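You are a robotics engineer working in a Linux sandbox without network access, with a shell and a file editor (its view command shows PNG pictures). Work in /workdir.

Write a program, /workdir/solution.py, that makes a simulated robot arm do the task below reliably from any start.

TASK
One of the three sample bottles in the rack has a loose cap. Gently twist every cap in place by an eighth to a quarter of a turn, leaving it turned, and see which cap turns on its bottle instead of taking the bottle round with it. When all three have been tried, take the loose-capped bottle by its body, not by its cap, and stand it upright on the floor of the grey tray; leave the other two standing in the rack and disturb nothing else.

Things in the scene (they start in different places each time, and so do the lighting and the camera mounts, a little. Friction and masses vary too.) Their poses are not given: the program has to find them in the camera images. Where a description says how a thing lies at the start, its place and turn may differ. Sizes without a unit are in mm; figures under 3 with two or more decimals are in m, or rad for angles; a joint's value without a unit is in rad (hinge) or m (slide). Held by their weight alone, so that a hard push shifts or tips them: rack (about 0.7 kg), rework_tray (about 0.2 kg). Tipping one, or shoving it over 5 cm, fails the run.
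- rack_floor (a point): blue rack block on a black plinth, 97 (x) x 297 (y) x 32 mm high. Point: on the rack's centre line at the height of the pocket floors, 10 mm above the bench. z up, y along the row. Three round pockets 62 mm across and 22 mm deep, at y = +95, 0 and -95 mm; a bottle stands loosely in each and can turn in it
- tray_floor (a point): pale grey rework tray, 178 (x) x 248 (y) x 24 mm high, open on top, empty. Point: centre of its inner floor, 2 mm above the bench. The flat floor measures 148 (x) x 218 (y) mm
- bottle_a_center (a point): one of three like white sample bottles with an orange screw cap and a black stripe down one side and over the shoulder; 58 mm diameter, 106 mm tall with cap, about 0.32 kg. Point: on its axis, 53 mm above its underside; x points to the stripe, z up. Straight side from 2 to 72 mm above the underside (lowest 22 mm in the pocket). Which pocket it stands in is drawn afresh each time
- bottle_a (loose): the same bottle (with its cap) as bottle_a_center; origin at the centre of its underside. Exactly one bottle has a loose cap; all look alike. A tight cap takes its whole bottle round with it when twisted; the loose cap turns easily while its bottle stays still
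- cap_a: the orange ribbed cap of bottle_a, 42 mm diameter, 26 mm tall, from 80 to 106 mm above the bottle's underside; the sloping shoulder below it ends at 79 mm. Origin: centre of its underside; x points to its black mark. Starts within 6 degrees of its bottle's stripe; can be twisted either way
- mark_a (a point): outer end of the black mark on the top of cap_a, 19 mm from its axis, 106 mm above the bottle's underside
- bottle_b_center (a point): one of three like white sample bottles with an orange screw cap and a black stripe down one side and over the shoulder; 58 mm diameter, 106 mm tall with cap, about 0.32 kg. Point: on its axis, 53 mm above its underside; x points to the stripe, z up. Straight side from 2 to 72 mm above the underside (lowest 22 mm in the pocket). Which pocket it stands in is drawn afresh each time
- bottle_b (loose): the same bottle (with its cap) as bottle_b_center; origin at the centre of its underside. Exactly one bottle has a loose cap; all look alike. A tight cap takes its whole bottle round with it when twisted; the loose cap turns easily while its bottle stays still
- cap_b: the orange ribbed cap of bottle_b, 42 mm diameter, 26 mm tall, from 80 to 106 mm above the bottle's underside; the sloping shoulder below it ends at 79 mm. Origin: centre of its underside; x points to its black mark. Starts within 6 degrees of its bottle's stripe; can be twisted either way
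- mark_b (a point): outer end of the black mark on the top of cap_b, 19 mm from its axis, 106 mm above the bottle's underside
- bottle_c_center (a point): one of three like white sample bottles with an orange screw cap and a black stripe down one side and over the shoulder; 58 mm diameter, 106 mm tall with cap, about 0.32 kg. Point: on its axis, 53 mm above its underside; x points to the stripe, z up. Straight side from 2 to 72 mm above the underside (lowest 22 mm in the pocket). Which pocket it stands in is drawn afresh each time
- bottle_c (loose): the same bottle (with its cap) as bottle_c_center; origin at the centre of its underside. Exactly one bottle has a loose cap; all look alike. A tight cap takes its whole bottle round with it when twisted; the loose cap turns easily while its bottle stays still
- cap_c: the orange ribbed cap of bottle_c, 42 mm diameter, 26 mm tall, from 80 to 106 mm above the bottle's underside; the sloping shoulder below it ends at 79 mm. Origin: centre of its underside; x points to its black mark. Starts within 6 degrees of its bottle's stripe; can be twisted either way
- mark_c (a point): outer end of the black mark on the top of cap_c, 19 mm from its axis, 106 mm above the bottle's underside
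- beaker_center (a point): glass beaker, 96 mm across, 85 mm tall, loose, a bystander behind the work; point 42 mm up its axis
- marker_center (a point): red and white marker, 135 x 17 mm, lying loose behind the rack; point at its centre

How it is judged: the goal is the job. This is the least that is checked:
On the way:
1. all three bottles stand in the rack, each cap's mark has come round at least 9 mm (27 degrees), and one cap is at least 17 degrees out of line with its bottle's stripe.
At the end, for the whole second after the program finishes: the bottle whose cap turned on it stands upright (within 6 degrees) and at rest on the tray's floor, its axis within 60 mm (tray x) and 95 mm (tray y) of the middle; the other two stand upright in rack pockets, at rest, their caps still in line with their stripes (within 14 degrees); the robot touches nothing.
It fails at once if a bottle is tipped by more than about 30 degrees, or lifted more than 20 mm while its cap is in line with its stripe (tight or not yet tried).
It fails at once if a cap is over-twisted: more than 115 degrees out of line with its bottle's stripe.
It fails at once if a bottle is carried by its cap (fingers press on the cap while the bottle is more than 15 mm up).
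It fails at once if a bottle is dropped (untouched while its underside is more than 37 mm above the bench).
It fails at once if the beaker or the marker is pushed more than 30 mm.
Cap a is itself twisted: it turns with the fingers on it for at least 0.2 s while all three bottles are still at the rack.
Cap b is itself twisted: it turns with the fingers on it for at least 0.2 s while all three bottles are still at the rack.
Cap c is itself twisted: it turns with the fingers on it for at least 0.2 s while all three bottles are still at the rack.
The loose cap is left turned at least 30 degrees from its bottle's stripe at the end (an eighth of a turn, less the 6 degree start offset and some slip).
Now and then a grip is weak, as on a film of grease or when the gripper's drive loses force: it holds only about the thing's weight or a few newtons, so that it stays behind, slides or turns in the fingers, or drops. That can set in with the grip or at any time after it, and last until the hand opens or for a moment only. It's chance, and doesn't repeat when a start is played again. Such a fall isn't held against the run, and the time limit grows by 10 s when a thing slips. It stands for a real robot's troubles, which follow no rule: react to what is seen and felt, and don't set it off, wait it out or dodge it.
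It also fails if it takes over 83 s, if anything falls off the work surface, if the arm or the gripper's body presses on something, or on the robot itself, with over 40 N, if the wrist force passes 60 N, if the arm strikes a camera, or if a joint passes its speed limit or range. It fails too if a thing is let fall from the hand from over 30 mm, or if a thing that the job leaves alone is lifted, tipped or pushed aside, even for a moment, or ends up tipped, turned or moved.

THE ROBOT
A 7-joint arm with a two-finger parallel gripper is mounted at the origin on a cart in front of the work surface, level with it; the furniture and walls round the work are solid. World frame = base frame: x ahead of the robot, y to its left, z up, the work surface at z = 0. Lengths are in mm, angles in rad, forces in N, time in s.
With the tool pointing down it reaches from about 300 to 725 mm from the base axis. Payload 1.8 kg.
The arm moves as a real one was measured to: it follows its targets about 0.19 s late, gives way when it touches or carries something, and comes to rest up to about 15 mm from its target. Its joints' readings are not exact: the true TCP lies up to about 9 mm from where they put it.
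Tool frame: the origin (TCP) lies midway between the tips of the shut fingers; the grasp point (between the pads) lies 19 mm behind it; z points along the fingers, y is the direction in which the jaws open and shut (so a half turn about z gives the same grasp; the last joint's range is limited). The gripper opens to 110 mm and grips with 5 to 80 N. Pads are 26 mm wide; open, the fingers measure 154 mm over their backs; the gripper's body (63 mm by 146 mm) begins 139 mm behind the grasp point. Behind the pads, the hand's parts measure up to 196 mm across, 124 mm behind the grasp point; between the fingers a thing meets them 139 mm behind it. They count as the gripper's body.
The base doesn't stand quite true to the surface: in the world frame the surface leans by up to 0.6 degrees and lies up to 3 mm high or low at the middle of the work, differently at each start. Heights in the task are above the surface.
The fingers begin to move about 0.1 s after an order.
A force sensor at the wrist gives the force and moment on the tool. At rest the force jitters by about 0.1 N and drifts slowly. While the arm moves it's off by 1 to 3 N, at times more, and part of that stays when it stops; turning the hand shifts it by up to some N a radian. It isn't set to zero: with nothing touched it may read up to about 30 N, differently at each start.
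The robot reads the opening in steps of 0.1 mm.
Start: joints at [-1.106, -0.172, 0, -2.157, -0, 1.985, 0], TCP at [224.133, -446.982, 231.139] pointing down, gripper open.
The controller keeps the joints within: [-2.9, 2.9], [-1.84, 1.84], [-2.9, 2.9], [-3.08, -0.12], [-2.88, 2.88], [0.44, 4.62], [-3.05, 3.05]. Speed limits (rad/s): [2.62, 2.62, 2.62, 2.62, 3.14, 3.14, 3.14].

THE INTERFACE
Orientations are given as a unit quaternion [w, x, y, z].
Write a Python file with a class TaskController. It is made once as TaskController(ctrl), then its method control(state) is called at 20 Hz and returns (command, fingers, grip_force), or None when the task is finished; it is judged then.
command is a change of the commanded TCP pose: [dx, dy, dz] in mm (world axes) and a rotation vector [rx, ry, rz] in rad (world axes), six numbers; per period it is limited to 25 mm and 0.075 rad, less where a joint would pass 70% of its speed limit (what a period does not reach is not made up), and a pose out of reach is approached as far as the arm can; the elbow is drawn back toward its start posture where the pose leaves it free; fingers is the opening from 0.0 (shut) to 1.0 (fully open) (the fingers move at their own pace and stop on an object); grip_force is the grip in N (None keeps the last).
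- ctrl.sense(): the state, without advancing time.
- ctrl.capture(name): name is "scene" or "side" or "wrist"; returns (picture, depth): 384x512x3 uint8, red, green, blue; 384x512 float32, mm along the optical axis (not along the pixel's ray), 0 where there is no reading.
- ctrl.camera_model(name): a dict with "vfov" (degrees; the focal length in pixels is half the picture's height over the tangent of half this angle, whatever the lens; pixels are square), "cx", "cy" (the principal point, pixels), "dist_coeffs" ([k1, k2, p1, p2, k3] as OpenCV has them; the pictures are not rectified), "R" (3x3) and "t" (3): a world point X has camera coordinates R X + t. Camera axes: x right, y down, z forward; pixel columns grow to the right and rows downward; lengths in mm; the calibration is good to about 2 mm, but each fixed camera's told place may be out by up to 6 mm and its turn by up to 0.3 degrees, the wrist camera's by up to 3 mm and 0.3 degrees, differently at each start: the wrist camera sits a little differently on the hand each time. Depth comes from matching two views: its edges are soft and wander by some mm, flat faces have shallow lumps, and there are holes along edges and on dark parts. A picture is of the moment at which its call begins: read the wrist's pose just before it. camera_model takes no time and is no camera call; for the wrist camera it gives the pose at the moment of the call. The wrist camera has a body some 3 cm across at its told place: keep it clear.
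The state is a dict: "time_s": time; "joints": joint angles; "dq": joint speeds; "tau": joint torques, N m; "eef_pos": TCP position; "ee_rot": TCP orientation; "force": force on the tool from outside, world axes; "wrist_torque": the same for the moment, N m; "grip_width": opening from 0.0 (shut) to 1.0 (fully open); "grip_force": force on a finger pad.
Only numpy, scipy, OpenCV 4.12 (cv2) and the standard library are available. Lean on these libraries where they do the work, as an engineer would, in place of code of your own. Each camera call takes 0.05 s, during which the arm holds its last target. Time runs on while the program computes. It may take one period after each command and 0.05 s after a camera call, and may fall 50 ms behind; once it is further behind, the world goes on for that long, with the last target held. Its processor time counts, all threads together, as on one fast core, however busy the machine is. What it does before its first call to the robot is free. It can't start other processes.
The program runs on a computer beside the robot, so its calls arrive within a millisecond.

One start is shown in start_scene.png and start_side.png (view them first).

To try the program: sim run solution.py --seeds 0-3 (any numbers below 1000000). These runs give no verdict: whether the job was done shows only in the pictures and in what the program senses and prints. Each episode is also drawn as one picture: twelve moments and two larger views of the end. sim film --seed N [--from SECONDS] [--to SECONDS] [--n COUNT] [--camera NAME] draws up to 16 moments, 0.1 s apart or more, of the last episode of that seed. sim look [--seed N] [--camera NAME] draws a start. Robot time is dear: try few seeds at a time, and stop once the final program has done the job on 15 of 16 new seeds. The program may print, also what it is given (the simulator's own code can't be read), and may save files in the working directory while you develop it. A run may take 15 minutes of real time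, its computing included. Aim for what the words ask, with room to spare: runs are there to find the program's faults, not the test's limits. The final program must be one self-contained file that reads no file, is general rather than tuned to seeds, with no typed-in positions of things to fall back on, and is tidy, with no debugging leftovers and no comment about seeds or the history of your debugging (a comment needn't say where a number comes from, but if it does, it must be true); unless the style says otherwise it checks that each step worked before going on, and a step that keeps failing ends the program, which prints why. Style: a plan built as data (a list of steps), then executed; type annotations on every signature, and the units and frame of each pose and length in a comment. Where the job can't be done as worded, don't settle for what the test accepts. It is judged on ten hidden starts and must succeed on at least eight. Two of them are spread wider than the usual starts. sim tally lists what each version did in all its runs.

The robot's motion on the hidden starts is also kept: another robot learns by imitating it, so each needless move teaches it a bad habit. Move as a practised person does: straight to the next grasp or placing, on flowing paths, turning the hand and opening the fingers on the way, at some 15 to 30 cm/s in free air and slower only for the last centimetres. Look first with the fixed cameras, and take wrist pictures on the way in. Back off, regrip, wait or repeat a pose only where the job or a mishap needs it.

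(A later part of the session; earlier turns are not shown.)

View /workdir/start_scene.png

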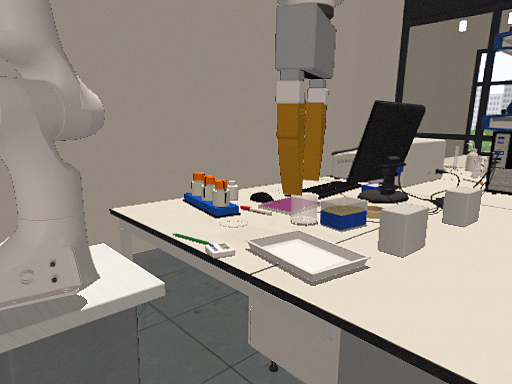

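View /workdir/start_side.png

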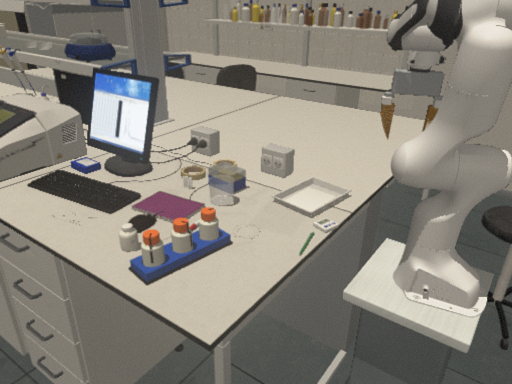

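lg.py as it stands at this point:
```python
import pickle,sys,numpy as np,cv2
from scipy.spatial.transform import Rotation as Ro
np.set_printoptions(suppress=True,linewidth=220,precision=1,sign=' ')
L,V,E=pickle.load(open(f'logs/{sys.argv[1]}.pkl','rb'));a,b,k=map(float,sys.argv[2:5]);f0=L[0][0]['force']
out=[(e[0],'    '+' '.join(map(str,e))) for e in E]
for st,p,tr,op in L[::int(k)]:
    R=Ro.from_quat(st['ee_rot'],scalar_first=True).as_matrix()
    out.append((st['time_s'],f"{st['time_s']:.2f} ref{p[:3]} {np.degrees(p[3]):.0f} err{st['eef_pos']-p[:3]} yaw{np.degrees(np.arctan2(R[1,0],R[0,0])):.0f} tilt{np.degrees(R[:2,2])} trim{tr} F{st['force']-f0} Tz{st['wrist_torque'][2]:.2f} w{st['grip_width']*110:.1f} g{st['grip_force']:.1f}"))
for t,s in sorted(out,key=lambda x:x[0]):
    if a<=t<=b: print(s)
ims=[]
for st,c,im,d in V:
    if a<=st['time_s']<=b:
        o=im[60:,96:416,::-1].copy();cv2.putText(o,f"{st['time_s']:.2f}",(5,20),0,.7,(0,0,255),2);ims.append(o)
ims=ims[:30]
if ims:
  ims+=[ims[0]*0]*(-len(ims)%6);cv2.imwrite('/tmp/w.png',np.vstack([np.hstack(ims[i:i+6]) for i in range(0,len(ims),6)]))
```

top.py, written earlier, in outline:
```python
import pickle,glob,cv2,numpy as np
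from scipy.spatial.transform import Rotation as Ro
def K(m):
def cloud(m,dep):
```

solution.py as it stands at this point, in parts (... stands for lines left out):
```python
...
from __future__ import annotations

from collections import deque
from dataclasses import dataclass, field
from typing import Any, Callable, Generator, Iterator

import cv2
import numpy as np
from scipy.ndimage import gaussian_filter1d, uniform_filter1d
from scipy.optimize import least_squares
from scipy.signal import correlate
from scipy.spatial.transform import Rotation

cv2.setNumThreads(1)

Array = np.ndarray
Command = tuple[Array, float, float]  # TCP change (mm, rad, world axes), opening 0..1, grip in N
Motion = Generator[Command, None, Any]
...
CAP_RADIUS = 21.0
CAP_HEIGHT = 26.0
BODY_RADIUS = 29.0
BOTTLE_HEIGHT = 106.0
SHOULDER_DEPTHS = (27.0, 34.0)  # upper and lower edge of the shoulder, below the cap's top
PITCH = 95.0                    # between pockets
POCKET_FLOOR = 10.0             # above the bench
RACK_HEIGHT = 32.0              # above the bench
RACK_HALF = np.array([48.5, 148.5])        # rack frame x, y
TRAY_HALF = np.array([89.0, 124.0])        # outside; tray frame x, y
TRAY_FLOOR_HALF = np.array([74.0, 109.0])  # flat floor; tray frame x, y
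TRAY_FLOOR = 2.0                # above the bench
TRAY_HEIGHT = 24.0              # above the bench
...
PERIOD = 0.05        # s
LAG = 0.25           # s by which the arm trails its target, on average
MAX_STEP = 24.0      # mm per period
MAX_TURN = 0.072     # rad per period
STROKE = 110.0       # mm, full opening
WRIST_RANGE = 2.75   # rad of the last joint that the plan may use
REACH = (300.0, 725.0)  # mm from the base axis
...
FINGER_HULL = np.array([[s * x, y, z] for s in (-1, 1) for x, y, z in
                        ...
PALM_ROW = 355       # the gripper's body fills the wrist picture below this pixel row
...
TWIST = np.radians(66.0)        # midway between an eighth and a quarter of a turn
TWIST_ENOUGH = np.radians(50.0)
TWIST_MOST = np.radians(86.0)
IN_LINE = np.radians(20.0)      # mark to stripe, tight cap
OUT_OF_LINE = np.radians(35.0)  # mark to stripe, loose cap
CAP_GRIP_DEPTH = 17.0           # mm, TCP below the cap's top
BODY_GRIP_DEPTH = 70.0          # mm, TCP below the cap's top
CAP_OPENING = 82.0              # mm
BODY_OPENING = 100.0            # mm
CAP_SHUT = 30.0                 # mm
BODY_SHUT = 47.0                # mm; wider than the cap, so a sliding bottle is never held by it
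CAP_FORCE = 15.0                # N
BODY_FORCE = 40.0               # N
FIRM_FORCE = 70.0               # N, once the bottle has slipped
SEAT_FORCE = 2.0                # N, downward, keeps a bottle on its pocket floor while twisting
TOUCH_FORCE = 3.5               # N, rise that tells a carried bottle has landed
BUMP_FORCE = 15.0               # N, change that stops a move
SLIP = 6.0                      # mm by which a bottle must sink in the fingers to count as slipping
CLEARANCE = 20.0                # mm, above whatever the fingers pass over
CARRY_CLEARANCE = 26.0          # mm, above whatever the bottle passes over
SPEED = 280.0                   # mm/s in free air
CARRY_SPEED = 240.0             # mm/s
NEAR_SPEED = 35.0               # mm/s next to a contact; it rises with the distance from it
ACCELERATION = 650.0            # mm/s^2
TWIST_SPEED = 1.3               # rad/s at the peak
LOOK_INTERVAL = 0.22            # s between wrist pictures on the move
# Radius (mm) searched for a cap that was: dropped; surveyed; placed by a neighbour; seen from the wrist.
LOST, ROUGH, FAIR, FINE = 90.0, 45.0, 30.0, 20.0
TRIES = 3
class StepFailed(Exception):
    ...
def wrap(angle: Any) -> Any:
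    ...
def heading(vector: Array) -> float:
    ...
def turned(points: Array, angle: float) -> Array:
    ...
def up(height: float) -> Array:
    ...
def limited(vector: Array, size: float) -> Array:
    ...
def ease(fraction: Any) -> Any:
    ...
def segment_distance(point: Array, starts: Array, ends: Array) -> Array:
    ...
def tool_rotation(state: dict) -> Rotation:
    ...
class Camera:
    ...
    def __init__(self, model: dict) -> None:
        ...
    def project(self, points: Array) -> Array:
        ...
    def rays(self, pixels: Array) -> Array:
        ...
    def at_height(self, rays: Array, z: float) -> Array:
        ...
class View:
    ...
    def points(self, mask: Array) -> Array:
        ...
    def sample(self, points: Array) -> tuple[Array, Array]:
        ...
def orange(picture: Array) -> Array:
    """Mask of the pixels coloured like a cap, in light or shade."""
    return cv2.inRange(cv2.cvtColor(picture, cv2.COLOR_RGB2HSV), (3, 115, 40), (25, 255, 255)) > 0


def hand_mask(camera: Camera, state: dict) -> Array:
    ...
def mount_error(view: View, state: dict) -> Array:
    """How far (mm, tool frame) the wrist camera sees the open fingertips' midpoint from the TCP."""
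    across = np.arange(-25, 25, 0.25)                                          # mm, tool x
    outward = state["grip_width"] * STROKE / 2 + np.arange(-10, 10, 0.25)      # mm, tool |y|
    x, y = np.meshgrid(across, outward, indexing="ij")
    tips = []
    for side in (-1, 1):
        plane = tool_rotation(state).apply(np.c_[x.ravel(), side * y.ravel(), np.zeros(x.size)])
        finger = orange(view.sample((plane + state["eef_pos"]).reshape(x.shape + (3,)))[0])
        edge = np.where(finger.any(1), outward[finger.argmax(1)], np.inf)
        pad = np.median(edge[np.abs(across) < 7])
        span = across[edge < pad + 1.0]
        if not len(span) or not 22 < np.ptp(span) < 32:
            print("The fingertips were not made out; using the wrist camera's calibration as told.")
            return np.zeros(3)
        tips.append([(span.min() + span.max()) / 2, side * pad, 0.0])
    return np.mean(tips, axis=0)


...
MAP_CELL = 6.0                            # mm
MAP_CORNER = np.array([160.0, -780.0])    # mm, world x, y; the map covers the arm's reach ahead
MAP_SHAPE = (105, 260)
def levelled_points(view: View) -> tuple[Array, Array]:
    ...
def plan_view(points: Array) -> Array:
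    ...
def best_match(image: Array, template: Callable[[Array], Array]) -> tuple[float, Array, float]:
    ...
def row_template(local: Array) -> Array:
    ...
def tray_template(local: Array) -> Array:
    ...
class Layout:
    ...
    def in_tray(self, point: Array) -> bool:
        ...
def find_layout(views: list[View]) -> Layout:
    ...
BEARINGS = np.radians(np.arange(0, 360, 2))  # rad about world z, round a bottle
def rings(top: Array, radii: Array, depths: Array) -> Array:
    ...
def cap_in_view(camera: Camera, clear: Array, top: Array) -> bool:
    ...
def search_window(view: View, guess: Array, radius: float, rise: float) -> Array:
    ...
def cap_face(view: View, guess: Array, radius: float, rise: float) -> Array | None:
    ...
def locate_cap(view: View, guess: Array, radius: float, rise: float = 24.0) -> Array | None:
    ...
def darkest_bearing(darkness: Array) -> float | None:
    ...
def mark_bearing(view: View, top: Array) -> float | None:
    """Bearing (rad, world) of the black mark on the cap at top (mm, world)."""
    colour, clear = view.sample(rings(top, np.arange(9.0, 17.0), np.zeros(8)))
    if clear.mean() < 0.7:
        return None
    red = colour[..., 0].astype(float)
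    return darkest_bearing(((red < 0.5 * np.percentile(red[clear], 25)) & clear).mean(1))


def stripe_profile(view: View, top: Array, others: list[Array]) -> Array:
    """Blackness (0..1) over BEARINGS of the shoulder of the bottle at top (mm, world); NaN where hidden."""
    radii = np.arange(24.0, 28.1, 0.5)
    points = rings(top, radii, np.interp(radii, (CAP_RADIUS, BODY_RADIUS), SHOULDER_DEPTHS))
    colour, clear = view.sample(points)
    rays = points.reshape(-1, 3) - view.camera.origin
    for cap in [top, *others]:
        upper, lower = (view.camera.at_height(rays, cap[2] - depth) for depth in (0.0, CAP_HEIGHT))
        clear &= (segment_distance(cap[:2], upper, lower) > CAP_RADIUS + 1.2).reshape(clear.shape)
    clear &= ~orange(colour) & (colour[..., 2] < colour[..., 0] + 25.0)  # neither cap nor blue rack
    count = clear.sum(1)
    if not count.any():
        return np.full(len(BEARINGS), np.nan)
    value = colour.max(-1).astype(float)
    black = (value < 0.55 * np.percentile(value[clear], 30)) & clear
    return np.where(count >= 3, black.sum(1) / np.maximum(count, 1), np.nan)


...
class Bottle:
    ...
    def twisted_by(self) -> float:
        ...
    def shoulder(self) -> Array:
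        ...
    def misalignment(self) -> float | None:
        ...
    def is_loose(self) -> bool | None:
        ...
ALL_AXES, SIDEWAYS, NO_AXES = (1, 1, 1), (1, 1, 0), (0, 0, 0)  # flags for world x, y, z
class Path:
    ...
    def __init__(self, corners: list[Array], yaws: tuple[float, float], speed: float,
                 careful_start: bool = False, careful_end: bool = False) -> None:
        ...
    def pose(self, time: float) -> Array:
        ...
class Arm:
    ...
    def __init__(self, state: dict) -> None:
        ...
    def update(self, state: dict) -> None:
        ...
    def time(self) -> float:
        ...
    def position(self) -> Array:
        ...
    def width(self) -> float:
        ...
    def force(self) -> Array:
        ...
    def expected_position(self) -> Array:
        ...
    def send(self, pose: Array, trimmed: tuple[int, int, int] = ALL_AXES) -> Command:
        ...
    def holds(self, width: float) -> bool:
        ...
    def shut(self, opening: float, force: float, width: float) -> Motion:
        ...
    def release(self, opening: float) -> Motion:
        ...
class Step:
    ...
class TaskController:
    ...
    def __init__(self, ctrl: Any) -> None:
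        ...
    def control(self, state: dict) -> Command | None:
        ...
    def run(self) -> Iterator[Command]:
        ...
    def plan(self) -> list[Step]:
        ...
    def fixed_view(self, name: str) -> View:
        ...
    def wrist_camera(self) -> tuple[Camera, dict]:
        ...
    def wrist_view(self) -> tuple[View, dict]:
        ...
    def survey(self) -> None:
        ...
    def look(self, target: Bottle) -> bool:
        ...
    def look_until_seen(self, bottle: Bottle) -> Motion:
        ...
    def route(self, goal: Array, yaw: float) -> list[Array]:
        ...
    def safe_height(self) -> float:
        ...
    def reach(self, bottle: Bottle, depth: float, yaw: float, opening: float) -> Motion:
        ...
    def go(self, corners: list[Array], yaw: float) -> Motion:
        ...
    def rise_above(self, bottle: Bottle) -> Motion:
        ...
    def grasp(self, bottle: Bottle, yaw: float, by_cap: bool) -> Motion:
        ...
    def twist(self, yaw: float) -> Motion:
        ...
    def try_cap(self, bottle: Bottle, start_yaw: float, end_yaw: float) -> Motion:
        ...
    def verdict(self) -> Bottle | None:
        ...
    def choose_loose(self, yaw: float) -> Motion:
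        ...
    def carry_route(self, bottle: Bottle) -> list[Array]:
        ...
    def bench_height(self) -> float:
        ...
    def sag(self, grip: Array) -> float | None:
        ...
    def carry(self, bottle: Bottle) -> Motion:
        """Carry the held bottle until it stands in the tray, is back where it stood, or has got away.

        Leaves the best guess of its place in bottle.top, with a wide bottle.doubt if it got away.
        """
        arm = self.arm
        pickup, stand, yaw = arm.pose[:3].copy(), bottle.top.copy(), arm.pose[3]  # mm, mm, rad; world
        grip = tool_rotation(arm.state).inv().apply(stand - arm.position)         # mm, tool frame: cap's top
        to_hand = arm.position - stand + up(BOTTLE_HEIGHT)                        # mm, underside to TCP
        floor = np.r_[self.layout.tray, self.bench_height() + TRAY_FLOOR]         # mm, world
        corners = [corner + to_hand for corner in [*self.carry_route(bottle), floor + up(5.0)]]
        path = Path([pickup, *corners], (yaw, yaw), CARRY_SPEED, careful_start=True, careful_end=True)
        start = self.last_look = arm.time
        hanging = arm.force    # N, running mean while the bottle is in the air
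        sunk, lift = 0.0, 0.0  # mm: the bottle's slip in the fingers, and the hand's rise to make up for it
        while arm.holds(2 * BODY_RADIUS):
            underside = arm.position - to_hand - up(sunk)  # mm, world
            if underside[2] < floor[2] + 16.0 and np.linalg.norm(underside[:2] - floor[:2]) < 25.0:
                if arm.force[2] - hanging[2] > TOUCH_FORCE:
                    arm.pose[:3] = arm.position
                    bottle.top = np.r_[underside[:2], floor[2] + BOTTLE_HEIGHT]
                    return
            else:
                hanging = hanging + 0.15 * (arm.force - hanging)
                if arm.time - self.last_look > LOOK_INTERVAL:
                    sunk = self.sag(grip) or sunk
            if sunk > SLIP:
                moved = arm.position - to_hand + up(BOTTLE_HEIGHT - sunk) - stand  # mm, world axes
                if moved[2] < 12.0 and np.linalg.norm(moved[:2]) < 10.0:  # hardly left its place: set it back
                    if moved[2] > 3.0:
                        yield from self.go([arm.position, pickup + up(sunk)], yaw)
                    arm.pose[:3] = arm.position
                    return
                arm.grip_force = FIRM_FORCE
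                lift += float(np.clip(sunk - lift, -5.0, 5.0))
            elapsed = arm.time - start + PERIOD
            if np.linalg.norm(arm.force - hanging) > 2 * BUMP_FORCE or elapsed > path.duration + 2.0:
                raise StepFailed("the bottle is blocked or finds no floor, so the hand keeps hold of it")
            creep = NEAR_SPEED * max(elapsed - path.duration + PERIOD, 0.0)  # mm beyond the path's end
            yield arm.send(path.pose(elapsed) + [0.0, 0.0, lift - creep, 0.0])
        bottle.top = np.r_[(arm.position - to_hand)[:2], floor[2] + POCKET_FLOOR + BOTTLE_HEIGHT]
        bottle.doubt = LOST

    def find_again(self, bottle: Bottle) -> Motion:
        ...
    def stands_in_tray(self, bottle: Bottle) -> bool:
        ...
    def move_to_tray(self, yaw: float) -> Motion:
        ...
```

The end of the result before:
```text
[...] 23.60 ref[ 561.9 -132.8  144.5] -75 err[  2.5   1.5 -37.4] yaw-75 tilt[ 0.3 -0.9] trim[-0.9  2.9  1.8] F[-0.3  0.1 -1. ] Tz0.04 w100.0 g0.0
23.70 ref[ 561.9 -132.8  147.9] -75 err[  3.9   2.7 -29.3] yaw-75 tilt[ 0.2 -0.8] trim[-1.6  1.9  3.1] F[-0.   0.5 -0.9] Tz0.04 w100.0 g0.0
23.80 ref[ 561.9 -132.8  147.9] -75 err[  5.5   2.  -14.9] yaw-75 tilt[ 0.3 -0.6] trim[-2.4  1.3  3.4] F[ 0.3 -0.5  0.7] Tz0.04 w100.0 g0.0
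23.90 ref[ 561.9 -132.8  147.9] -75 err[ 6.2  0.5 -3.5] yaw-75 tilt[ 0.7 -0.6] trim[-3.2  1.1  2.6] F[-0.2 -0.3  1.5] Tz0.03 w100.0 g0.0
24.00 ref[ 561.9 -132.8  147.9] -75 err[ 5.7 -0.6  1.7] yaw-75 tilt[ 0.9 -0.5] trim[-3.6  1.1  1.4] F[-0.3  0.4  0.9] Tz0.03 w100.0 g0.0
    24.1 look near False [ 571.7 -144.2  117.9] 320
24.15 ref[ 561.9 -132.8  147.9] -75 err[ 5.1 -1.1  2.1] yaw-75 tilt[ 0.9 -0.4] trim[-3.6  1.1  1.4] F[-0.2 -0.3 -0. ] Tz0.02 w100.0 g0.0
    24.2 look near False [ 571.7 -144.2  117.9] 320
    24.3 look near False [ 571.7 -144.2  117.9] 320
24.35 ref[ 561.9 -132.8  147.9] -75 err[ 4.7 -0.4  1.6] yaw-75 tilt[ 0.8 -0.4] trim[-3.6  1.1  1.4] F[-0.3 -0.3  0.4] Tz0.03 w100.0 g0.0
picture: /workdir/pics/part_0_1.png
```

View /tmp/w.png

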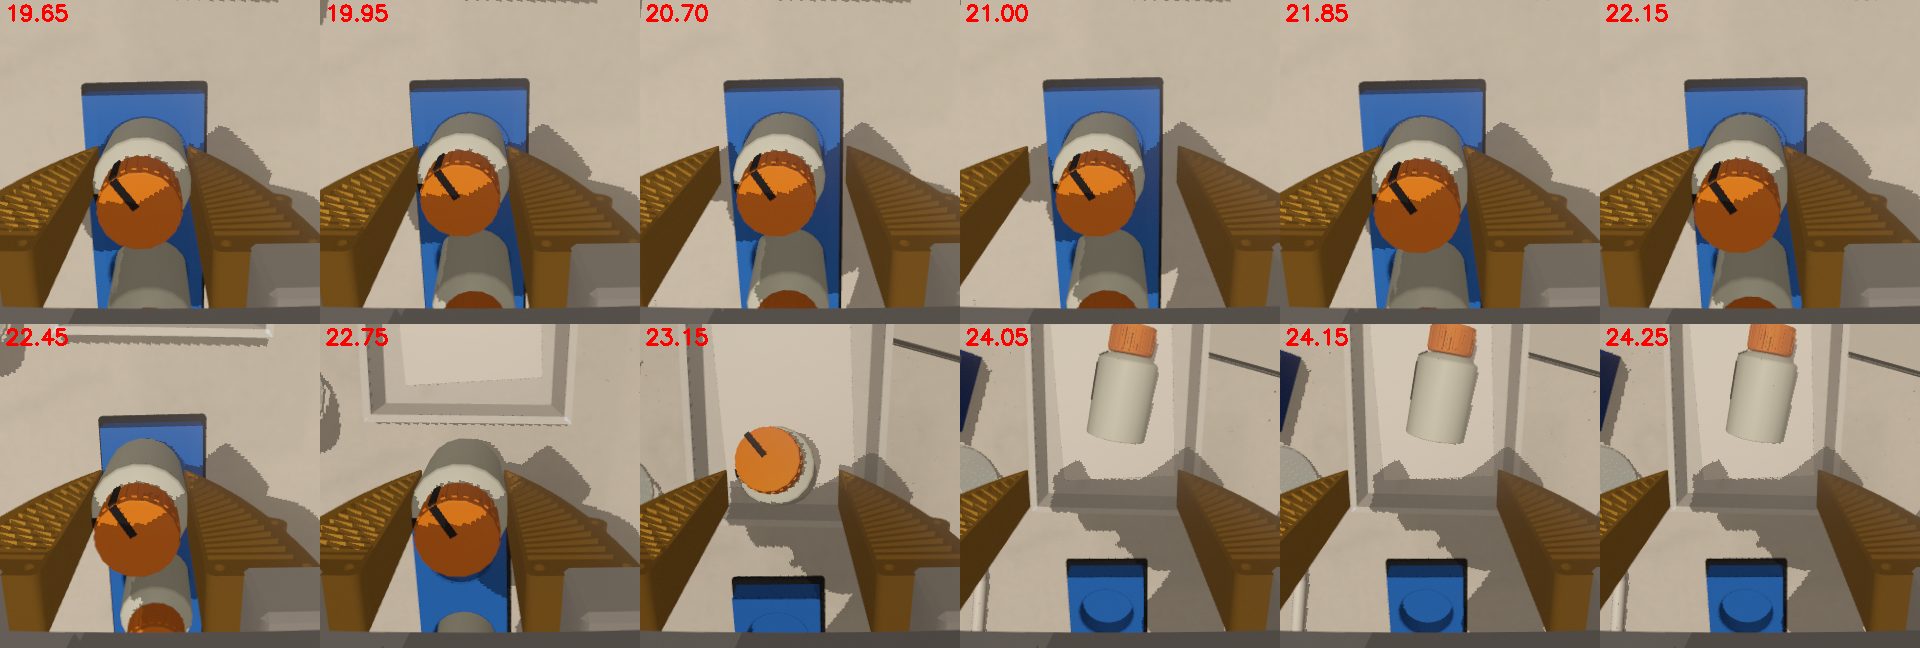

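```bash
cd /workdir; cat solution.py tail.txt > dev.py; sim run dev.py --seeds 10-17 | grep -v -e 'twist err' -e drawn
```

```text
seed 10: ran (21.31 s, 0.26 s of it while the program computed)
  peaks (forces smoothed over 0.04 s; joint_speed as a share of its limit): {'wrist_N': 6.46, 'joint_speed': 0.39}
  printed:
    0.3-4.1 reach near True miss [ 0.4  0.3 17.8] trim [ 1.2 -0.4  0.2]
    6.2-7.2 reach middle True miss [ 0.2 -0.1 20.4] trim [ 1.4 -0.  -0.3]
    9.3-11.1 reach far True miss [-1.4  2.  15.2] trim [2.3 4.2 0.8]
    13.2-14.6 reach near True miss [ 1.6 -1.9 70.1] trim [-2.4  0.8  2.1]
    14.9-18.6 carry [ 479.9 -295.4  114.4] 20.0 floor gap 0.0 [0.1, 0.0, 0.0, 0.1, 0.0, 0.0, 0.0, 0.0, 0.0, 0.1]
    Done: the near bottle had the loose cap and stands in the tray.
    tag 3708 [('near', -65, 62, True), ('middle', 63, 8, False), ('far', -64, None, None)] [ 479.6 -298.1  112.5] [ 481. -297.]
seed 11: ran (21.3 s, 0.2 s of it while the program computed)
  peaks (forces smoothed over 0.04 s; joint_speed as a share of its limit): {'wrist_N': 7.56, 'joint_speed': 0.4}
  printed:
    0.3-3.8 reach near True miss [ 1.2  0.5 17.3] trim [ 0.9  0.  -0.3]
    5.9-7.5 reach middle True miss [-3.3 -0.1 20.4] trim [-2.6 -2.9  4.8]
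    9.6-11.3 reach far True miss [ 1.4  1.7 17. ] trim [5.5 3.5 1.3]
    13.4-14.5 reach far True miss [-0.   2.7 72.1] trim [-0.   7.2  2.3]
    14.8-18.6 carry [ 574.3 -144.3  107.4] 20.0 floor gap 0.0 [0.1, 0.2, 0.1, 0.1, 0.1, 0.1, 0.1, 0.1, 0.1, 0.1, 0.1, 0.2]
    Done: the far bottle had the loose cap and stands in the tray.
    tag 8719 [('near', -62, 1, False), ('middle', 63, 4, False), ('far', -68, 67, True)] [ 573.9 -144.7  110.4] [ 577. -147.]
seed 12: ran (19.66 s, 0.11 s of it while the program computed)
  peaks (forces smoothed over 0.04 s; joint_speed as a share of its limit): {'wrist_N': 14.25, 'joint_speed': 0.4}
  printed:
    0.3-3.7 reach near True miss [ 2.  -1.  17.5] trim [ 0.8 -0.4 -0.3]
    5.8-6.8 reach middle True miss [ 2.4  0.1 18.8] trim [ 2.8 -0.2 -1. ]
    8.9-10.6 reach far True miss [ 1.   1.8 17.7] trim [5.4 3.4 1.4]
    12.7-14.3 reach near True miss [ 0.9 -2.3 70.6] trim [-0.5 -1.2  3.1]
    14.6-17.1 carry [491.3 -85.5 113.5] 20.0 floor gap 0.0 [-0.0, -0.0, -0.0, 0.1, 0.1, 0.1, 0.0]
    Done: the near bottle had the loose cap and stands in the tray.
    tag 4469 [('near', -67, 63, True), ('middle', 65, 1, False), ('far', -62, 0, False)] [491.1 -88.8 116. ] [493. -87.]
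seed 13: ran (21.13 s, 0.18 s of it while the program computed)
  peaks (forces smoothed over 0.04 s; joint_speed as a share of its limit): {'wrist_N': 7.85, 'joint_speed': 0.39}
  printed:
    0.3-4.1 reach near True miss [ 0.6  0.5 17.5] trim [ 1.2 -0.3  0.2]
    6.2-7.3 reach middle True miss [ 0.9 -0.2 20. ] trim [ 1.6 -0.1 -0.5]
    9.4-11.1 reach far True miss [-1.5  1.5 15.6] trim [2.3 3.9 0.8]
    13.2-14.3 reach middle True miss [-2.  -0.2 69.5] trim [-4.4  1.1  3.5]
    14.6-18.5 carry [ 569.4 -169.   116. ] 20.0 floor gap 0.0 [-0.1, -0.0, -0.1, -0.1, -0.1, -0.1, -0.1, -0.1, -0.1, -0.1, -0.1]
    Done: the middle bottle had the loose cap and stands in the tray.
    tag 2727 [('near', -66, 5, False), ('middle', 62, 69, True), ('far', -63, None, False)] [ 569.6 -171.6  115.1] [ 571. -171.]
seed 14: ran (20.58 s, 0.18 s of it while the program computed)
  peaks (forces smoothed over 0.04 s; joint_speed as a share of its limit): {'wrist_N': 14.18, 'joint_speed': 0.4}
  printed:
    0.2-3.8 reach near True miss [ 1.1 -0.4 17.4] trim [ 1.  -0.5  0.2]
    5.9-7.1 reach middle True miss [ 1.2  2.2 18. ] trim [ 4.4  1.8 -0.6]
    9.2-11.0 reach far True miss [ 0.2  1.1 16.7] trim [3.7 3.5 1. ]
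    13.1-14.5 reach near True miss [ 0.2 -1.6 69.8] trim [-2.3  2.7  1.9]
    14.8-17.6 carry [ 526.7 -150.3  112. ] 20.0 floor gap 0.0 [0.2, 0.2, 0.2, 0.2, 0.2, 0.2, 0.2, 0.2]
    Stopped at 'stand the loose-capped bottle in the tray': the wrist camera does not show the near cap and its mark.
    tag 7197 [('near', -64, None, True), ('middle', 62, None, None), ('far', -67, 1, False)] [ 527.4 -153.4  114.6] [ 529. -153.]
seed 15: ran (21.73 s, 0.18 s of it while the program computed)
  peaks (forces smoothed over 0.04 s; joint_speed as a share of its limit): {'wrist_N': 5.89, 'joint_speed': 0.4}
  printed:
    The fingertips were not made out; using the wrist camera's calibration as told.
    0.3-3.7 reach near True miss [ 0.9 -1.1 17.9] trim [ 1.  -0.1 -0.1]
    5.8-7.4 reach middle True miss [-3.  -0.5 20.6] trim [-3.3 -2.9  5.4]
    9.5-11.2 reach far True miss [ 1.1  1.2 16.7] trim [6.2 3.  1.4]
    13.3-14.2 reach far True miss [ 1.6  1.7 72.6] trim [ 0.5  2.4 -0.3]
    14.5-19.0 carry [ 486.3 -318.5  112.3] 20.0 floor gap 0.0 [-0.1, -0.1, -0.1, -0.1, -0.1, -0.0, -0.1, -0.1, -0.1, -0.1, -0.1, -0.1, -0.1, -0.0]
    Done: the far bottle had the loose cap and stands in the tray.
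    tag 2606 [('near', -65, 2, False), ('middle', 64, 0, False), ('far', -67, None, None)] [ 488.6 -319.6  109.3] [ 487. -321.]
seed 16: ran (14.0 s)
  peaks (forces smoothed over 0.04 s; joint_speed as a share of its limit): {'wrist_N': 5.43, 'joint_speed': 0.4}
  printed:
    0.1-3.4 reach near True miss [ 0.7 -0.1 17.2] trim [ 0.9 -0.9 -0.1]
    5.5-6.5 reach middle True miss [ 2.4 -0.3 17.9] trim [ 3.1 -0.6 -0.7]
    8.7-10.3 reach far True miss [ 1.5  1.9 17.9] trim [6.3 2.1 1.3]
    Stopped at 'twist the far cap': the wrist camera does not show the far cap and its mark.
    tag 6361 [('near', -63, 62, True), ('middle', 63, 6, False), ('far', 0, None, None)] None [ 499. -219.]
seed 17: ran (20.99 s, 0.09 s of it while the program computed)
  peaks (forces smoothed over 0.04 s; joint_speed as a share of its limit): {'wrist_N': 5.04, 'joint_speed': 0.4}
  printed:
    0.2-3.7 reach near True miss [ 0.7 -0.3 17.6] trim [ 1.  -0.9  0.2]
    5.8-6.8 reach middle True miss [ 1.1  0.5 18.8] trim [ 2.1 -0.4 -0.6]
    8.9-10.6 reach far True miss [ 0.8  0.9 15.9] trim [5.  1.9 0.7]
    12.7-13.8 reach far True miss [ 0.9  2.4 72.2] trim [1.6 5.7 2. ]
    14.1-18.4 carry [ 492.1 -288.2  116.5] 20.0 floor gap 0.0 [0.1, 0.5, 0.5, 0.5, 0.5, 0.5, 0.5, 0.4, 0.4, 0.5, 0.5, 0.5, 0.5]
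    Done: the far bottle had the loose cap and stands in the tray.
    tag 14656 [('near', -65, 2, False), ('middle', 63, 7, False), ('far', -67, None, True)] [ 490.2 -290.4  113.4] [ 493. -291.]
8 run
```

```bash
cd /workdir; cat > dbg.py <<'E'
import pickle,numpy as np,cv2
from solution import *
def views(tag):
    L,V,E=pickle.load(open(f'logs/{tag}.pkl','rb'))
    for st,c,im,d in V:
        cam=Camera.__new__(Camera);cam.__dict__=c
        yield View(cam,im,d.astype('f4'),hand_mask(cam,st)),st,E
if __name__=='__main__':
  ims=[]
  for tag,i in(('7197',-1),('6361',-1),('2606',0)):
    v,st,E=list(views(tag))[i];print(E[-4:])
    o=v.picture.copy();o[v.clear==0]//=2;m=np.dstack([orange(v.picture)*255,v.clear*80,(v.depth==0)*255]).astype('u1')
    if i:
        g=E[-1][4];print(cap_in_view(v.camera,v.clear,g),cap_face(v,g,20,24),locate_cap(v,g,20),st['grip_width']*110)
    ims.append(cv2.resize(np.hstack([o,m])[100:340,np.r_[80:400,592:912],::-1],None,fx=2,fy=2,interpolation=0))
  cv2.imwrite('/tmp/w.png',np.vstack(ims))
E
python3 dbg.py; python3 lg.py 4469 16 17.5 1 >/tmp/a; python3 dbg.py >/dev/null; cat /tmp/a
```

View /tmp/w.png

```text
[(17.23, 'sag', 0.17360866393823926), (18.93, 'look', 'near', False, array([ 527.3335354 , -153.50681746,  114.57024555]), 148), (19.03, 'look', 'near', False, array([ 527.34967995, -153.49948538,  114.64360993]), 148), (19.13, 'look', 'near', False, array([ 527.38424105, -153.44438751,  114.64156883]), 148)]
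True [ 527.82002637 -155.63612284  114.65138246] [ 527.38427377 -153.44747002  114.65138246] 100.00941176470587
[(10.05, 'look', 'far', True, array([554.03003897, 250.41095386, 123.47761061]), 118), (12.45, 'look', 'far', False, array([552.66062771, 251.69785226, 123.40759437]), 118), (12.55, 'look', 'far', False, array([552.53460873, 251.77788807, 123.40798027]), 118), (12.65, 'look', 'far', False, array([552.52816626, 251.7945033 , 123.37277003]), 118)]
True [551.46817265 249.97872157 123.3739804 ] [552.52806041 251.79395329 123.3739804 ] 81.78823529411764
[(18.07, 'sag', -0.09601150283864968), (18.38, 'sag', -0.05926207057342481), (18.68, 'sag', -0.04286509673104888), (20.38, 'look', 'far', True, array([ 488.6466743 , -319.56256907,  109.34527326]), 48)]
16.01 ref[484.8 -58.8  96.6] -100 err[-20.9  55.7   1.7] yaw-101 tilt[ 0.5  0.7] trim[ 1.3 -0.5  2.5] F[ 0.2  1.1 -2.5] Tz0.57 w55.2 g39.6
16.06 ref[489.9 -75.6  93.1] -100 err[-22.1  61.2   5.3] yaw-101 tilt[ 0.6  0.6] trim[ 1.4 -0.3  2.3] F[-0.1  0.4 -2.5] Tz0.56 w55.2 g39.6
    16.11 sag 0.05558700309907749
16.16 ref[491.7 -81.4  90.6] -100 err[-16.   43.6   7.4] yaw-101 tilt[ 0.7  0.3] trim[ 1.4 -0.1  2.1] F[ 0.5 -0.7 -2.5] Tz0.56 w55.2 g39.6
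16.21 ref[492.7 -84.8  86.9] -100 err[-13.9  36.3  10.4] yaw-101 tilt[ 0.7  0.1] trim[ 1.5  0.1  1.9] F[ 0.4 -0.1 -1.7] Tz0.58 w55.2 g39.6
16.26 ref[493.3 -86.6  81.2] -100 err[-11.8  28.   14.9] yaw-101 tilt[ 0.6 -0.1] trim[ 1.7  0.3  1.7] F[-0.2  0.7 -2.1] Tz0.56 w55.2 g39.6
16.31 ref[493.4 -87.2  74. ] -100 err[-9.8 18.8 20.5] yaw-101 tilt[ 0.5 -0.3] trim[ 2.   0.5  1.5] F[-0.3 -0.5 -1.8] Tz0.57 w55.2 g39.6
16.36 ref[493.5 -87.3  62.6] -100 err[-8.4 10.5 29.6] yaw-101 tilt[ 0.3 -0.4] trim[ 2.6  1.1  1.4] F[ 0.5 -0.7 -2. ] Tz0.57 w55.2 g39.6
    16.41 sag 0.06809071208203932
16.46 ref[493.5 -87.3  58.4] -100 err[-7.9 -0.  26.7] yaw-101 tilt[-0.3 -0.5] trim[ 3.2  1.5  1.2] F[ 0.3 -0.8 -2.8] Tz0.58 w55.2 g39.6
16.51 ref[493.5 -87.3  55. ] -100 err[-8.  -2.4 25.5] yaw-101 tilt[-0.6 -0.6] trim[ 3.8  1.8  1. ] F[-0.2 -0.6 -2.1] Tz0.58 w55.2 g39.6
16.56 ref[493.5 -87.3  52.2] -100 err[-7.5 -3.3 23. ] yaw-101 tilt[-0.7 -0.5] trim[ 4.1  2.   0.8] F[-0.2  0.2 -1.8] Tz0.60 w55.2 g39.6
16.61 ref[493.5 -87.3  49.9] -100 err[-6.8 -3.1 19.6] yaw-101 tilt[-0.8 -0.6] trim[ 4.3  2.   0.7] F[-0.4  0.4 -2.3] Tz0.58 w55.2 g39.6
16.66 ref[493.5 -87.3  45.5] -100 err[-6.1 -2.2 18.2] yaw-100 tilt[-0.9 -0.6] trim[ 4.3  1.7  0.8] F[ 0.3  0.4 -2.7] Tz0.58 w55.2 g39.6
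    16.71 sag 0.014721500861867298
16.76 ref[493.5 -87.3  43.8] -100 err[-5.1  0.2  9.5] yaw-100 tilt[-1.1 -0.6] trim[ 4.3  1.3  1.2] F[-0.1  0.5 -3. ] Tz0.59 w55.2 g39.6
16.81 ref[493.5 -87.3  42. ] -100 err[-5.   1.2  7. ] yaw-100 tilt[-1.2 -0.7] trim[ 4.4  0.9  1.6] F[-0.5  0.5 -3.5] Tz0.58 w55.2 g39.6
16.86 ref[493.5 -87.3  40.3] -100 err[-4.9  1.9  5.4] yaw-100 tilt[-1.3 -0.7] trim[ 4.4  0.5  2. ] F[-0.4  0.7 -2.7] Tz0.58 w55.2 g39.6
16.91 ref[493.5 -87.3  38.5] -100 err[-3.7  2.1  6.9] yaw-100 tilt[-1.2 -0.7] trim[ 5.8  0.2  2.5] F[ 1.5  0.5 -1.4] Tz0.58 w55.1 g39.8
16.96 ref[493.5 -87.3  36.8] -100 err[-2.3  1.8  8.7] yaw-100 tilt[-1.  -0.6] trim[ 6.2  0.   2. ] F[ 0.4  0.6 -1.9] Tz0.58 w55.1 g39.7
17.01 ref[493.5 -87.3  35. ] -100 err[-2.   1.6 10.1] yaw-100 tilt[-1.  -0.6] trim[ 6.2 -0.1  1.2] F[-3.8  1.   5.1] Tz0.58 w55.1 g39.7
17.06 ref[491.8 -85.8  45.1] -100 err[ 0.  0.  0.] yaw-100 tilt[-0.9 -0.5] trim[ 6.2 -0.1  1.2] F[-1.7  1.4  3.9] Tz0.54 w55.1 g39.7
17.11 ref[491.8 -85.8  45.1] -100 err[-0.   0.  -0.1] yaw-100 tilt[-0.9 -0.5] trim[ 6.2 -0.1  1.2] F[-2.   1.2  5.1] Tz0.55 w55.1 g39.7
17.16 ref[491.8 -85.8  45.1] -100 err[ 0.1 -0.  -0. ] yaw-100 tilt[-0.9 -0.4] trim[ 6.2 -0.1  1.2] F[-2.9  1.4  4.9] Tz0.55 w55.1 g39.7
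17.21 ref[491.8 -85.8  45.1] -100 err[ 0.4 -0.1  0.1] yaw-100 tilt[-0.9 -0.4] trim[ 6.2 -0.1  1.2] F[-0.5  0.5  0. ] Tz0.57 w64.2 g0.0
17.26 ref[491.8 -85.8  46. ] -100 err[ 0.7 -0.1 -0.6] yaw-100 tilt[-0.9 -0.4] trim[ 6.3 -0.4 -0.7] F[-0.3  0.4  0.1] Tz0.58 w81.0 g0.0
17.31 ref[491.8 -85.8  48.4] -100 err[ 1.  -0.1 -2.8] yaw-100 tilt[-0.8 -0.4] trim[ 6.2 -0.5 -1.5] F[-0.4  0.5 -0. ] Tz0.58 w93.4 g0.0
17.36 ref[491.8 -85.8  52.4] -100 err[ 1.1 -0.1 -6.8] yaw-100 tilt[-0.8 -0.4] trim[ 5.9 -0.4 -1.5] F[-0.5  0.3 -0.1] Tz0.58 w97.7 g0.0
17.41 ref[491.8 -85.8  58.1] -100 err[  1.2  -0.1 -12.5] yaw-100 tilt[-0.8 -0.3] trim[ 5.5 -0.3 -0.7] F[-0.6  0.6  0. ] Tz0.58 w99.2 g0.0
17.46 ref[491.8 -85.8  65.4] -100 err[  1.3  -0.1 -19.7] yaw-100 tilt[-0.8 -0.3] trim[ 5.3 -0.3 -0.2] F[-0.8  0.6 -0.1] Tz0.58 w99.7 g0.0
```

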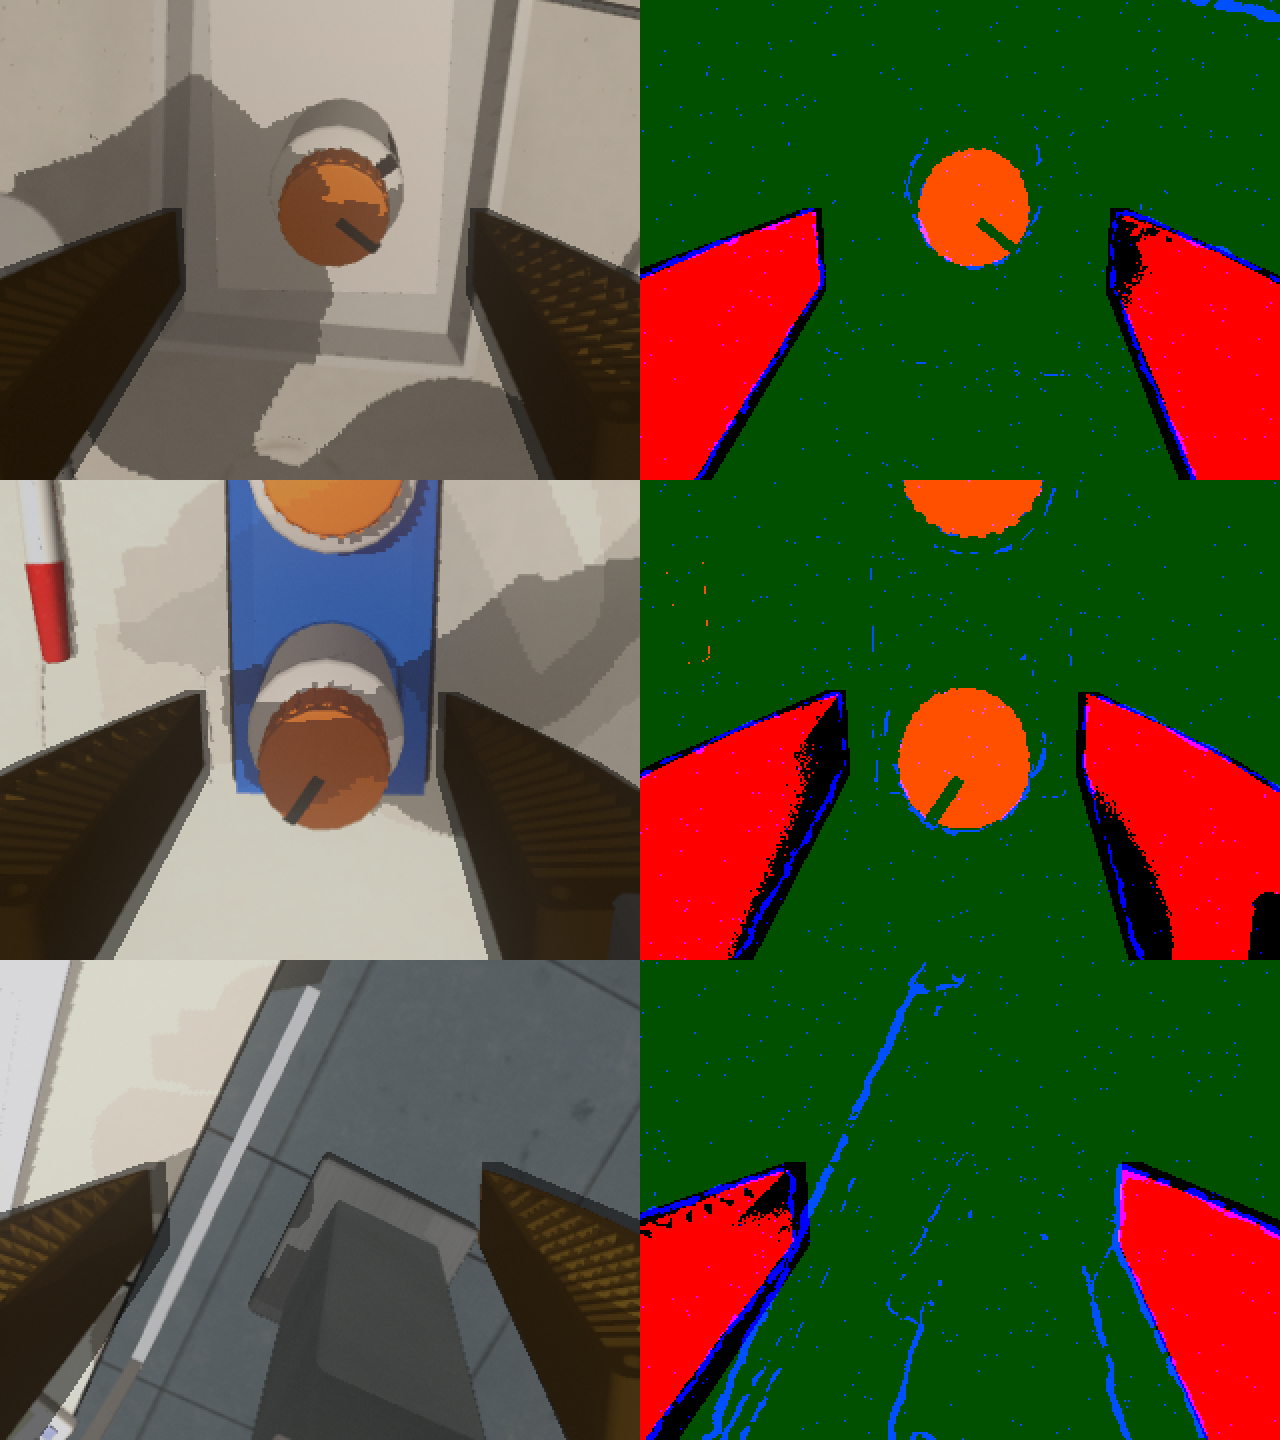

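```bash
cd /workdir; cat > lev.py <<'E'
from dbg import *
import glob
np.set_printoptions(precision=2,suppress=True,linewidth=200)
rows=[]
for f in sorted(glob.glob('logs/*.pkl')):
    tag=f[5:-4];R=[];strips=[]
    for v,st,E in views(tag):
        es=[e for e in E if e[1]=='look' and 0<e[0]-st['time_s']<.11]
        if not es: continue
        top=locate_cap(v,es[0][4],20) if cap_in_view(v.camera,v.clear,es[0][4]) else None
        if top is None: continue
        c,cl=v.sample(rings(top,np.arange(9.,17),np.zeros(8)))
        if cl.mean()<.95: continue
        ch=(c[...,0].astype(float)-c[...,2]).mean(1);k=uniform_filter1d(ch,3,mode='wrap').argmin();far=np.abs(wrap(BEARINGS-BEARINGS[k]))>.5
        hsv=cv2.cvtColor(c,cv2.COLOR_RGB2HSV)[far]
        rad=np.arange(24,28.1,.5);s,_=v.sample(rings(top,rad,np.interp(rad,(21,29),(27,34))));ok=np.isfinite(stripe_profile(v,top,[]))
        d=np.abs(wrap(BEARINGS-heading(v.camera.origin-top)))<1.2;val=np.median(s.max(-1),1);ok&=d
        if ok.sum()<20: continue
        j=np.where(ok,val,999).argmin();rest=ok&(np.abs(wrap(BEARINGS-BEARINGS[j]))>.25)
        R.append([ch[k]/np.percentile(ch,25),np.median(c[k].max(-1)),np.percentile(hsv[...,1],2),hsv[...,0].min(),hsv[...,0].max(),np.percentile(hsv[...,2],2),val[j],val[rest].min(),val[rest].max(),np.percentile(cv2.cvtColor(s,cv2.COLOR_RGB2HSV)[rest,2:,1],90)])
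    R=np.array(R);s=R[:,6]<.75*R[:,7]
    print(tag.rjust(6),'markchroma %.2f markV %d-%d capS %d hue %d-%d capV %d whiteS %d'%(R[:,0].max(),R[:,1].min(),R[:,1].max(),R[:,2].min(),R[:,3].min(),R[:,4].max(),R[:,5].min(),R[:,9].max()),'| white min %d max %d'%(R[:,7].min(),R[:,8].max()),'stripe-mark',(R[s,6]-R[s,1]).round()[:12],'ratio max %.2f'%((R[s,6]/R[s,7]).max() if s.any() else 0),'white-mark min',(R[:,7]-R[:,1]).min(), 'nostripe',(R[~s,6]-R[~s,1]).min() if (~s).any() else '')
E
python3 lev.py
```

```text
 14656 markchroma 0.03 markV 17-40 capS 211 hue 12-16 capV 137 whiteS 56 | white min 128 max 223 stripe-mark [116.   0. -14.  -3.  -2.] ratio max 0.72 white-mark min 107.5 nostripe 91.5
  1695 markchroma 0.15 markV 19-85 capS 0 hue 0-15 capV 0 whiteS 47 | white min 125 max 208 stripe-mark [72. 10.  4. 92.  6.  6. 14.  4. 90. 14.  9.  0.] ratio max 0.67 white-mark min 40.0 nostripe 40.0
  2606 markchroma 0.19 markV 44-64 capS 170 hue 9-17 capV 132 whiteS 30 | white min 118 max 187 stripe-mark [-23.  -4.   1.] ratio max 0.46 white-mark min 64.0 nostripe 64.0
  2727 markchroma 0.15 markV 40-123 capS 166 hue 11-17 capV 128 whiteS 31 | white min 122 max 226 stripe-mark [ -2.  -5.  -2.  -4.  -4.  -2. -52.] ratio max 0.44 white-mark min 41.5 nostripe 79.0
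  3708 markchroma 0.04 markV 15-44 capS 205 hue 0-15 capV 76 whiteS 48 | white min 126 max 211 stripe-mark [  2. -12.  -2.  -1.  -2.   8. -15.   8.   9.] ratio max 0.20 white-mark min 101.5 nostripe 122.0
   430 markchroma 0.05 markV 20-88 capS 0 hue 0-19 capV 0 whiteS 31 | white min 112 max 210 stripe-mark [-54. -66. -67. -56. -56. -40.  -4. -69. -52.] ratio max 0.21 white-mark min 37.0 nostripe 53.5
  4469 markchroma 0.01 markV 22-66 capS 181 hue 13-20 capV 153 whiteS 17 | white min 130 max 223 stripe-mark [-6. -3. 84.] ratio max 0.69 white-mark min 107.5 nostripe 105.5
  5259 markchroma 0.04 markV 21-110 capS 169 hue 12-17 capV 129 whiteS 57 | white min 116 max 225 stripe-mark [  0. -20.  -3.   0.] ratio max 0.22 white-mark min 16.0 nostripe 16.0
  5767 markchroma 0.02 markV 18-53 capS 192 hue 13-16 capV 125 whiteS 23 | white min 113 max 204 stripe-mark [] ratio max 0.00 white-mark min 75.0 nostripe 68.0
  6361 markchroma 0.22 markV 39-68 capS 147 hue 7-17 capV 116 whiteS 32 | white min 120 max 209 stripe-mark [64. 55.] ratio max 0.64 white-mark min 53.5 nostripe 52.5
  7197 markchroma 0.30 markV 21-126 capS 0 hue 0-16 capV 0 whiteS 42 | white min 121 max 230 stripe-mark [ 0.  5.  8. -8. -8. -4. 14. 14. 14. 14. 14.] ratio max 0.63 white-mark min 26.5 nostripe 24.5
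  8719 markchroma 0.01 markV 22-44 capS 208 hue 13-15 capV 153 whiteS 33 | white min 137 max 232 stripe-mark [2. 4.] ratio max 0.26 white-mark min 103.0 nostripe 101.0
```

```bash
cd /workdir; python3 - <<'E'
s=open('solution.py').read()
def rep(a,b):
    global s
    assert s.count(a)==1,(s.count(a),a); s=s.replace(a,b)
rep('''    red = colour[..., 0].astype(float)
    return darkest_bearing(((red < 0.5 * np.percentile(red[clear], 25)) & clear).mean(1))''','''    chroma = colour[..., 0].astype(float) - colour[..., 2]  # glare turns the mark grey, but never orange
    return darkest_bearing(((chroma < 0.6 * np.percentile(chroma[clear], 25)) & clear).mean(1))''')
rep('''    value = colour.max(-1).astype(float)
    black = (value < 0.55 * np.percentile(value[clear], 30)) & clear
''','''    # Unlike a shadow, the stripe is narrow, and it is darker than white plastic gets in shade.
    value = colour.max(-1).astype(float)
    beside = grey_closing(np.where(clear, value, np.median(value[clear])), size=(15, 1), mode="wrap")
    black = (value < np.minimum(0.72 * beside, 100.0)) & clear
''')
rep("gaussian_filter1d, uniform","gaussian_filter1d, grey_closing, uniform")
rep("(3, 115, 40)","(3, 100, 40)")
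rep('''        finger = orange(view.sample((plane + state["eef_pos"]).reshape(x.shape + (3,)))[0])
''','''        colour = view.sample((plane + state["eef_pos"]).reshape(x.shape + (3,)))[0].astype(float)
        warmth = np.clip(255 * (1 - colour[..., 2] / np.maximum(colour[..., 0], 1.0)), 0, 150).astype(np.uint8)
        finger = cv2.threshold(warmth, 0, 1, cv2.THRESH_OTSU)[1] > 0
''')
rep("floor + up(5.0)","floor + up(7.0)");rep("NEAR_SPEED = 35.0 ","NEAR_SPEED = 32.0 ")
open('solution.py','w').write(s)
E
cat > chk.py <<'E'
from dbg import *
import glob
from top import D
np.set_printoptions(precision=1,suppress=True,linewidth=200)
one=np.ones((384,512),'u1')
for d in D: print(mount_error(View(Camera(d['wrist'][0]),*d['wrist'][1:],one),d['state']),end=' ')
print()
for f in sorted(glob.glob('logs/*.pkl')):
    tag=f[5:-4];VS=list(views(tag));E=VS[0][2];out={}
    tops={e[2]:e[4] for e in reversed(E) if e[1]=='look' and e[3]}
    for v,st,_ in VS[1:]:
        if any(e[1]=='sag' and e[0]<st['time_s']+.2 for e in E): break
        for n,g in tops.items():
            if not cap_in_view(v.camera,v.clear,g): continue
            top=locate_cap(v,g,20)
            if top is None: out.setdefault(n,[]).append('X');continue
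            m=mark_bearing(v,top);sb=darkest_bearing(np.nan_to_num(stripe_profile(v,top,[t for k,t in tops.items() if k!=n])))
            out.setdefault(n,[]).append('m' if m is None else '.' if sb is None else str(round(np.degrees(wrap(m-sb)))))
    print(tag,mount_error(*VS[0][:2]))
    for n in out: print('    ',n,' '.join(out[n]))
E
python3 chk.py
```

```text
[-2.5 -2.1  0. ] [-2.6  0.5  0. ] [-2.7  0.5  0. ] [-0.9  0.   0. ] [0.4 0.1 0. ] [2.  0.9 0. ] [-2.   0.8  0. ] [-1.4 -0.8  0. ] 
14656 [ 0.3 -0.4  0. ]
     near m . 4 4 4 2 2 2 . 0 1 1
     middle -3 -5 -6 -7 -7 . . . . .
     far -3 -3 . . .
1695 [-2.5 -2.1  0. ]
     near . . 0 0 0 -62 . . -70 -70 -70 -70 -70 -69 -70 -70 -69 -68 -67 . . .
     middle 4 4 6 5 5 5 5 5 4 5 4 5 3 . . .
     far -3 -3 -5 -4 -4 -4
2606 [-1.5 -3.   0. ]
     near m . . . . . -2 0 -2 -1
     middle -3 0 0 m -3 -2 -2 -3 .
     far . . . . .
2727 [-1.1  1.9  0. ]
     near -3 -3 -1 -3 -3 -3 -5 -4 -4 -4 . . .
     middle . . . 73 73 73 74 74 . .
     far . . . . .
3708 [-1.8 -2.   0. ]
     near 3 4 m 4 4 4 -64 -64 -63 . -60 -65 . . -64 -64
     middle . . . . . . -4 -6
     far . . .
430 [-2.7  0.5  0. ]
     near -1 -2 m -5 -4 -4 -69 -69 -69 -68 . . . . -68 -69
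     middle 2 0 -1 -1 . . . 0
     far -1 -2 -4
4469 [-0.4 -0.6  0. ]
     near -1 1 0 -63 -62 . . -68 -67 -67 -65 . .
     middle -4 -4 -1 0 -1 -1 -2 .
     far 1 2 1
5259 [-1.  0.  0.]
     near -1 -1 -2 -2 -2 -2 -2 -1 2 . . 2 3
     middle 2 3 9 69 70 71 71 68 68 . 70
     far . . . . .
5767 [-2.6  0.4  0. ]
     near m -4 -4 -2 -3 -2 -1 -1 . . . .
     middle m . . . . . 5 7 2 2 2 2 2 2 2 2 1 X
     far 0 . . . -68 -68 -68 -69 . . X X X X
6361 [-3.  -0.4  0. ]
     near . . . 1 1 . . . -69 -70 -70 -64
     middle -4 -5 -5 -10 . . -4 -4 -5
     far . . . . .
7197 [-2.1  0.5  0. ]
     near -3 -5 -6 . . -72 -72 -73 . . . . . -73 -72
     middle . . . . . 8 . 7 .
     far 1 1 -2
8719 [-2.8  1.2  0. ]
     near m 0 1 1 1 2 m 4 . . 1
     middle . . . . . . 6 7 7
     far 3 3 -67 -68 -67
```

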